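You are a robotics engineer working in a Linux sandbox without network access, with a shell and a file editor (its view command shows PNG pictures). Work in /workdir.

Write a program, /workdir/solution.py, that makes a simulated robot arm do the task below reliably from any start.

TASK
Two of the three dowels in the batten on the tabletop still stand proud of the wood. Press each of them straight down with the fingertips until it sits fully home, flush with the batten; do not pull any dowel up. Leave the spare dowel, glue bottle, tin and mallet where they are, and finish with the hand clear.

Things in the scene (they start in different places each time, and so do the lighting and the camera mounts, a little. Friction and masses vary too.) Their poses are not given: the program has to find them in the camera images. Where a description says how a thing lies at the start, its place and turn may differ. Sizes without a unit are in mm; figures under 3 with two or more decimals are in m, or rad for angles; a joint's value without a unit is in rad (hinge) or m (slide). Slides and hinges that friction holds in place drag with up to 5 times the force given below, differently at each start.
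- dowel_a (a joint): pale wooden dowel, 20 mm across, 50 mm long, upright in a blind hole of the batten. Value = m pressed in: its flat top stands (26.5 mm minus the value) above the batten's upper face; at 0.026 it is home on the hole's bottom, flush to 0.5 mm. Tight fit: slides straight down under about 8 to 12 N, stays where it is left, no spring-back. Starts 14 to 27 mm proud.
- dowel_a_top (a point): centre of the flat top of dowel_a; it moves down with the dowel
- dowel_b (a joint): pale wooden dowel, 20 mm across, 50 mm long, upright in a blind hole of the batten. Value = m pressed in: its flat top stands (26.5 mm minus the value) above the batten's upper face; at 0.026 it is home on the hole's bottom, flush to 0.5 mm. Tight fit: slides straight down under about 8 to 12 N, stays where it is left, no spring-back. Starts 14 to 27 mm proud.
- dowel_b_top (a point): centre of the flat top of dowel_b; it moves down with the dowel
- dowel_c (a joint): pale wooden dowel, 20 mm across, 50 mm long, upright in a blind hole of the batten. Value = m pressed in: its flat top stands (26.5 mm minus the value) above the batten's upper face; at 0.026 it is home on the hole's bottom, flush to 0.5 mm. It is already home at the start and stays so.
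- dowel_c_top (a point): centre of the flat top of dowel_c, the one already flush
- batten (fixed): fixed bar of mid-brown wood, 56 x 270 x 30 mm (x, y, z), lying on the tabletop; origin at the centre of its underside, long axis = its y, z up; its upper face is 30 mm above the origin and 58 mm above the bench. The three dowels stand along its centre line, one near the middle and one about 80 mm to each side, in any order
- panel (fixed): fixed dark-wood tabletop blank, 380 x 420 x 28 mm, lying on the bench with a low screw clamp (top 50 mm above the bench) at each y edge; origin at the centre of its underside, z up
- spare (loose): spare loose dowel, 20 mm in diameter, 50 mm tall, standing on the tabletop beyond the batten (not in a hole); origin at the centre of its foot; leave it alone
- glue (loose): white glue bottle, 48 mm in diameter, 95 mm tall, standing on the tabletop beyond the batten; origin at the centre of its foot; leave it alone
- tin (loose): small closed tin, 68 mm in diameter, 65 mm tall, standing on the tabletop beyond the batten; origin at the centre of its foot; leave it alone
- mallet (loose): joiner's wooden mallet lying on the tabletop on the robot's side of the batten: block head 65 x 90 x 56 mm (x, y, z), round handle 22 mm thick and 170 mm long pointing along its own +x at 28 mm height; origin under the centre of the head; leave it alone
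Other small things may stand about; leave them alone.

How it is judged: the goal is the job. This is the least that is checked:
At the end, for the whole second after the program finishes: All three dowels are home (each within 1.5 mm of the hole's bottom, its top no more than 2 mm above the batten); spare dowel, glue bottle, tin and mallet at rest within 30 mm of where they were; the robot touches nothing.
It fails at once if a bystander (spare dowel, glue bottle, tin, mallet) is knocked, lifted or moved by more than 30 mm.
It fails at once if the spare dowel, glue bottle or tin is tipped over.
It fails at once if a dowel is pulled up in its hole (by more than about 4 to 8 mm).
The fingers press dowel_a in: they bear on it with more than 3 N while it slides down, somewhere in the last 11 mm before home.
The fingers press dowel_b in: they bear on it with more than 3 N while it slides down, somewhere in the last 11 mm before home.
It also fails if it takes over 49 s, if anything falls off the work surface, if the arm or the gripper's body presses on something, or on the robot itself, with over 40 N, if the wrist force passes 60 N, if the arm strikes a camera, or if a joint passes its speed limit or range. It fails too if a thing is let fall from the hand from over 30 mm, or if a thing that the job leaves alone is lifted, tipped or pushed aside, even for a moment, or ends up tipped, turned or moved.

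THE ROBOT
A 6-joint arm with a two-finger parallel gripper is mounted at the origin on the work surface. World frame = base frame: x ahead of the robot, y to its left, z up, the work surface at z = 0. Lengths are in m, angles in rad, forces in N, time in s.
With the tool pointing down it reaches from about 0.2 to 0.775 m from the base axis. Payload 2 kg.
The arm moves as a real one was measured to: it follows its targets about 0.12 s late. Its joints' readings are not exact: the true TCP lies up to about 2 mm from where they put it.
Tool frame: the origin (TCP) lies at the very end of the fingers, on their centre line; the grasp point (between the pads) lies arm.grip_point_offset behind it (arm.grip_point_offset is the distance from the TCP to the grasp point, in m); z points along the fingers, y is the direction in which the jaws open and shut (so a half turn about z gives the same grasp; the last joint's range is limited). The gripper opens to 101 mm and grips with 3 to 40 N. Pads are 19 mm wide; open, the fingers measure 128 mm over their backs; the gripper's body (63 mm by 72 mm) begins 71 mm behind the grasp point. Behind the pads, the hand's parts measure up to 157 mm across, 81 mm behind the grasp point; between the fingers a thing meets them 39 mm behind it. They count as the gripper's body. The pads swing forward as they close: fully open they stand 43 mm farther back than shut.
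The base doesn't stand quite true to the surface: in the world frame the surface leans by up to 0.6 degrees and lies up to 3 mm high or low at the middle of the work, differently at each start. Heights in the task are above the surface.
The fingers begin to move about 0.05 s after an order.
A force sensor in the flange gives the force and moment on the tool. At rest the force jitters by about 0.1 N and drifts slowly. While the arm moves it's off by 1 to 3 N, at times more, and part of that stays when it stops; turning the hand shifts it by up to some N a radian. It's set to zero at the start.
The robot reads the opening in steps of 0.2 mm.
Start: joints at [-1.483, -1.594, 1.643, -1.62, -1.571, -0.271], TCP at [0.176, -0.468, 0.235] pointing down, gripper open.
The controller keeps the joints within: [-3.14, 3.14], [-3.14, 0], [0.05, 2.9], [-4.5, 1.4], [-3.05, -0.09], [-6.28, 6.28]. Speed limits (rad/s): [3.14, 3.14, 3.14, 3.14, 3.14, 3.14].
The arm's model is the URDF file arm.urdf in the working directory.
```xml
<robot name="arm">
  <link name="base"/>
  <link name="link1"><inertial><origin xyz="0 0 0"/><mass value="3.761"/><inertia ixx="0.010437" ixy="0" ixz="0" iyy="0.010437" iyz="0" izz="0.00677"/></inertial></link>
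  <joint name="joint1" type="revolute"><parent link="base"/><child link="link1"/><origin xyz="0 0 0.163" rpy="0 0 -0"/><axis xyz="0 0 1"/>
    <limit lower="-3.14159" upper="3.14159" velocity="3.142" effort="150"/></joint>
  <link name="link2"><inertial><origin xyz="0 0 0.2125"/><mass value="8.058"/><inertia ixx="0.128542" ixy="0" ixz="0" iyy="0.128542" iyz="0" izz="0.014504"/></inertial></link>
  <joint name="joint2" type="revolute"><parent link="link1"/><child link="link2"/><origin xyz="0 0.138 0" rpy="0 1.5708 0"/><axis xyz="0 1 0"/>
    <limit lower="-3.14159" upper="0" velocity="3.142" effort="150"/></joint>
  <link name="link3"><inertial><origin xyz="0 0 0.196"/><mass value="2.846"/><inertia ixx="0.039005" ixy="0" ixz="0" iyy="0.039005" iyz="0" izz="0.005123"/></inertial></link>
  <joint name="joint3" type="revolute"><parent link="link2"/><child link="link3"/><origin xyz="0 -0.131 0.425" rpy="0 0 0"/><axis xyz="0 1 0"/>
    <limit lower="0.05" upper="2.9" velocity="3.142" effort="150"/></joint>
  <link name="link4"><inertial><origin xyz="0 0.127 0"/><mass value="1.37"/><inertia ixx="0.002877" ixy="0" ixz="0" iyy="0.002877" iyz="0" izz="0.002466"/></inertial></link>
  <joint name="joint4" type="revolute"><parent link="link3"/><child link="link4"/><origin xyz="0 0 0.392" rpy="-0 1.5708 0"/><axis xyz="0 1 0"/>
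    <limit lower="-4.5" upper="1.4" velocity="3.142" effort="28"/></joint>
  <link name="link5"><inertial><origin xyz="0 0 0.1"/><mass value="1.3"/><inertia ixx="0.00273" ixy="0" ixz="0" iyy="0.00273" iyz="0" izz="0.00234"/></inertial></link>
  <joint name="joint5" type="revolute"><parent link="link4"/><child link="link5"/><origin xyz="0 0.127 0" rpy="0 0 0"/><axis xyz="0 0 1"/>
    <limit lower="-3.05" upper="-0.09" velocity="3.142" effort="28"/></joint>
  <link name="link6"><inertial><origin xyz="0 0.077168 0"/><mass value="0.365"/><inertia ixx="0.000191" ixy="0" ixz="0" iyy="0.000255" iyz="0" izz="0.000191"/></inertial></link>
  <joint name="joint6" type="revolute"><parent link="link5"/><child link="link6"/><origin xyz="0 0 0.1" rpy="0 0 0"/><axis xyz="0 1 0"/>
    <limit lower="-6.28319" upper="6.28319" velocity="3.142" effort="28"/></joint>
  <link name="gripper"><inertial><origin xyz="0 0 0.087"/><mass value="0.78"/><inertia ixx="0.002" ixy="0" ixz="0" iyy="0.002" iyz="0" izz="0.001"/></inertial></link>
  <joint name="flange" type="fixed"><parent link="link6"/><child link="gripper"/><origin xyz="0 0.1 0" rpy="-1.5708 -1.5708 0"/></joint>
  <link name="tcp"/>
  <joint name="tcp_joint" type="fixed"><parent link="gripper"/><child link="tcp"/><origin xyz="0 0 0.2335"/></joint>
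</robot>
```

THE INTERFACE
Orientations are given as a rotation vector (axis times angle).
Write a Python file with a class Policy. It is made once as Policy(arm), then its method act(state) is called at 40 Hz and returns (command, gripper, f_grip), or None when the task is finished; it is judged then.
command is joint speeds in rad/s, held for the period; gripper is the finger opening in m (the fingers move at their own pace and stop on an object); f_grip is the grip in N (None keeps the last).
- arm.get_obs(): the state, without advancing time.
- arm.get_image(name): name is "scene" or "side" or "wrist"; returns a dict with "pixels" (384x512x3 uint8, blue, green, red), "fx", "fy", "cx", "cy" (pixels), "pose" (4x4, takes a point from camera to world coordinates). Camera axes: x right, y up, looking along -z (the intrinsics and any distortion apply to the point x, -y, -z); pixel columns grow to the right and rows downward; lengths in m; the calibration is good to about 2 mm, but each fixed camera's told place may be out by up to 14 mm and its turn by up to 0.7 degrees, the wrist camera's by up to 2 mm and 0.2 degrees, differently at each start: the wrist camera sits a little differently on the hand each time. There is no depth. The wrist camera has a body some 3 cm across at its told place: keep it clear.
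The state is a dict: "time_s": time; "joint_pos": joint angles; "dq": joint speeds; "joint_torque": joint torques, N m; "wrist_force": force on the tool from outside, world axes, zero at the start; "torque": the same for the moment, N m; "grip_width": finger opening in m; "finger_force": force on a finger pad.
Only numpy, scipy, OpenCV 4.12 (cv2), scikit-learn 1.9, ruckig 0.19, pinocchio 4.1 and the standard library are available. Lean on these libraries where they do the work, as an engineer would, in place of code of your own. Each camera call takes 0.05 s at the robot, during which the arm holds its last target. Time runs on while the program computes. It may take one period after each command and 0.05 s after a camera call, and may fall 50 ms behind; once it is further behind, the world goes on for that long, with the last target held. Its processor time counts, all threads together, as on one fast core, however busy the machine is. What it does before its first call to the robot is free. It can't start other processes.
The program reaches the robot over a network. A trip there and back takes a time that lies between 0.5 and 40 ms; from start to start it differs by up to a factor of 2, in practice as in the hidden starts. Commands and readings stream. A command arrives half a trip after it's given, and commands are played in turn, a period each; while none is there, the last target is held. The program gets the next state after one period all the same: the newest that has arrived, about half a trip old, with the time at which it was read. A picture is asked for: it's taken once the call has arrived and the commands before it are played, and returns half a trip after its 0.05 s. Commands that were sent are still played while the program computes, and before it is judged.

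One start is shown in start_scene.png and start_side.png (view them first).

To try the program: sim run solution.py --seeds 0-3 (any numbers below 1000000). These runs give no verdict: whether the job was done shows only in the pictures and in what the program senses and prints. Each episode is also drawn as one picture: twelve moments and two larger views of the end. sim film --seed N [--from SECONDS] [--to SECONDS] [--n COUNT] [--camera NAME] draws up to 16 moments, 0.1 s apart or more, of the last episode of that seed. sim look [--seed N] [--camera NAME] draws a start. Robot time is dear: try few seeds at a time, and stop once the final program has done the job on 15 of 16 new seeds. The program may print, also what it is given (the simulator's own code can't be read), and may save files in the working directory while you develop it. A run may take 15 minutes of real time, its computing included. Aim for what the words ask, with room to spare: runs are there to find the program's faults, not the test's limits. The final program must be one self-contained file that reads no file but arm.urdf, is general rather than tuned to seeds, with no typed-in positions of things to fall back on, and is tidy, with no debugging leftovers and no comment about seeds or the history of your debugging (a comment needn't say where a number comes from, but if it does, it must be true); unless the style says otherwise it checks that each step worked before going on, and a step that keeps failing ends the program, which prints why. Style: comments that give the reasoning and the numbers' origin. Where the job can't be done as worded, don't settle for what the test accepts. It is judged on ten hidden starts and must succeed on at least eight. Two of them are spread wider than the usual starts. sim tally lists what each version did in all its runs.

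View /workdir/start_scene.png

View /workdir/start_side.png

```bash
cd /workdir; ls -la; cat arm.urdf; sim --help; sim run --help; sim look --help; sim film --help; nproc; which python python3
```

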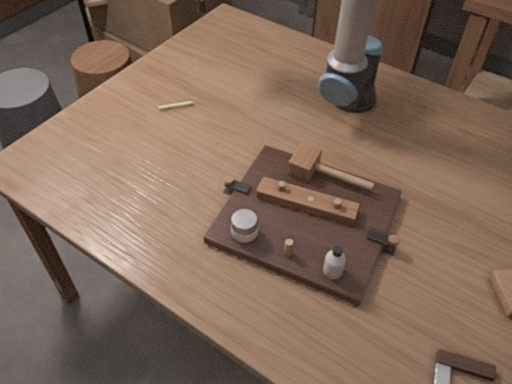

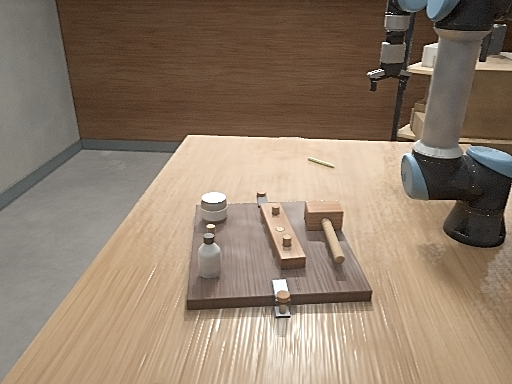

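```text
total 576
drwxr-xr-x  3 agent agent   4096 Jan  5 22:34 .
drwxr-xr-x 23 root  root    4096 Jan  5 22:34 ..
-rw-r--r--  1 agent agent   2854 Jan  1  1970 arm.urdf
drwxr-xr-x  2 agent agent   4096 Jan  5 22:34 pics
-rw-r--r--  1 agent agent 279618 Jan  1  1970 start_scene.png
-rw-r--r--  1 agent agent 287594 Jan  1  1970 start_side.png
<robot name="arm">
  <link name="base"/>
  <link name="link1"><inertial><origin xyz="0 0 0"/><mass value="3.761"/><inertia ixx="0.010437" ixy="0" ixz="0" iyy="0.010437" iyz="0" izz="0.00677"/></inertial></link>
  <joint name="joint1" type="revolute"><parent link="base"/><child link="link1"/><origin xyz="0 0 0.163" rpy="0 0 -0"/><axis xyz="0 0 1"/>
    <limit lower="-3.14159" upper="3.14159" velocity="3.142" effort="150"/></joint>
  <link name="link2"><inertial><origin xyz="0 0 0.2125"/><mass value="8.058"/><inertia ixx="0.128542" ixy="0" ixz="0" iyy="0.128542" iyz="0" izz="0.014504"/></inertial></link>
  <joint name="joint2" type="revolute"><parent link="link1"/><child link="link2"/><origin xyz="0 0.138 0" rpy="0 1.5708 0"/><axis xyz="0 1 0"/>
    <limit lower="-3.14159" upper="0" velocity="3.142" effort="150"/></joint>
  <link name="link3"><inertial><origin xyz="0 0 0.196"/><mass value="2.846"/><inertia ixx="0.039005" ixy="0" ixz="0" iyy="0.039005" iyz="0" izz="0.005123"/></inertial></link>
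  <joint name="joint3" type="revolute"><parent link="link2"/><child link="link3"/><origin xyz="0 -0.131 0.425" rpy="0 0 0"/><axis xyz="0 1 0"/>
    <limit lower="0.05" upper="2.9" velocity="3.142" effort="150"/></joint>
  <link name="link4"><inertial><origin xyz="0 0.127 0"/><mass value="1.37"/><inertia ixx="0.002877" ixy="0" ixz="0" iyy="0.002877" iyz="0" izz="0.002466"/></inertial></link>
  <joint name="joint4" type="revolute"><parent link="link3"/><child link="link4"/><origin xyz="0 0 0.392" rpy="-0 1.5708 0"/><axis xyz="0 1 0"/>
    <limit lower="-4.5" upper="1.4" velocity="3.142" effort="28"/></joint>
  <link name="link5"><inertial><origin xyz="0 0 0.1"/><mass value="1.3"/><inertia ixx="0.00273" ixy="0" ixz="0" iyy="0.00273" iyz="0" izz="0.00234"/></inertial></link>
  <joint name="joint5" type="revolute"><parent link="link4"/><child link="link5"/><origin xyz="0 0.127 0" rpy="0 0 0"/><axis xyz="0 0 1"/>
    <limit lower="-3.05" upper="-0.09" velocity="3.142" effort="28"/></joint>
  <link name="link6"><inertial><origin xyz="0 0.077168 0"/><mass value="0.365"/><inertia ixx="0.000191" ixy="0" ixz="0" iyy="0.000255" iyz="0" izz="0.000191"/></inertial></link>
  <joint name="joint6" type="revolute"><parent link="link5"/><child link="link6"/><origin xyz="0 0 0.1" rpy="0 0 0"/><axis xyz="0 1 0"/>
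    <limit lower="-6.28319" upper="6.28319" velocity="3.142" effort="28"/></joint>
  <link name="gripper"><inertial><origin xyz="0 0 0.087"/><mass value="0.78"/><inertia ixx="0.002" ixy="0" ixz="0" iyy="0.002" iyz="0" izz="0.001"/></inertial></link>
  <joint name="flange" type="fixed"><parent link="link6"/><child link="gripper"/><origin xyz="0 0.1 0" rpy="-1.5708 -1.5708 0"/></joint>
  <link name="tcp"/>
  <joint name="tcp_joint" type="fixed"><parent link="gripper"/><child link="tcp"/><origin xyz="0 0 0.2335"/></joint>
</robot>usage: sim [-h] {run,look,film,tally} ...

positional arguments:
  {run,look,film,tally}

options:
  -h, --help            show this help message and exit
usage: sim run [-h] [--seeds SEEDS] [--film] program

positional arguments:
  program

options:
  -h, --help     show this help message and exit
  --seeds SEEDS
  --film
usage: sim look [-h] [--seed SEED] [--camera CAMERA]

options:
  -h, --help       show this help message and exit
  --seed SEED
  --camera CAMERA
usage: sim film [-h] [--seed SEED] [--from START] [--to STOP] [--n N]
                [--camera CAMERA]

options:
  -h, --help       show this help message and exit
  --seed SEED
  --from START
  --to STOP
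  --n N
  --camera CAMERA
4
/bin/python
/bin/python3
```

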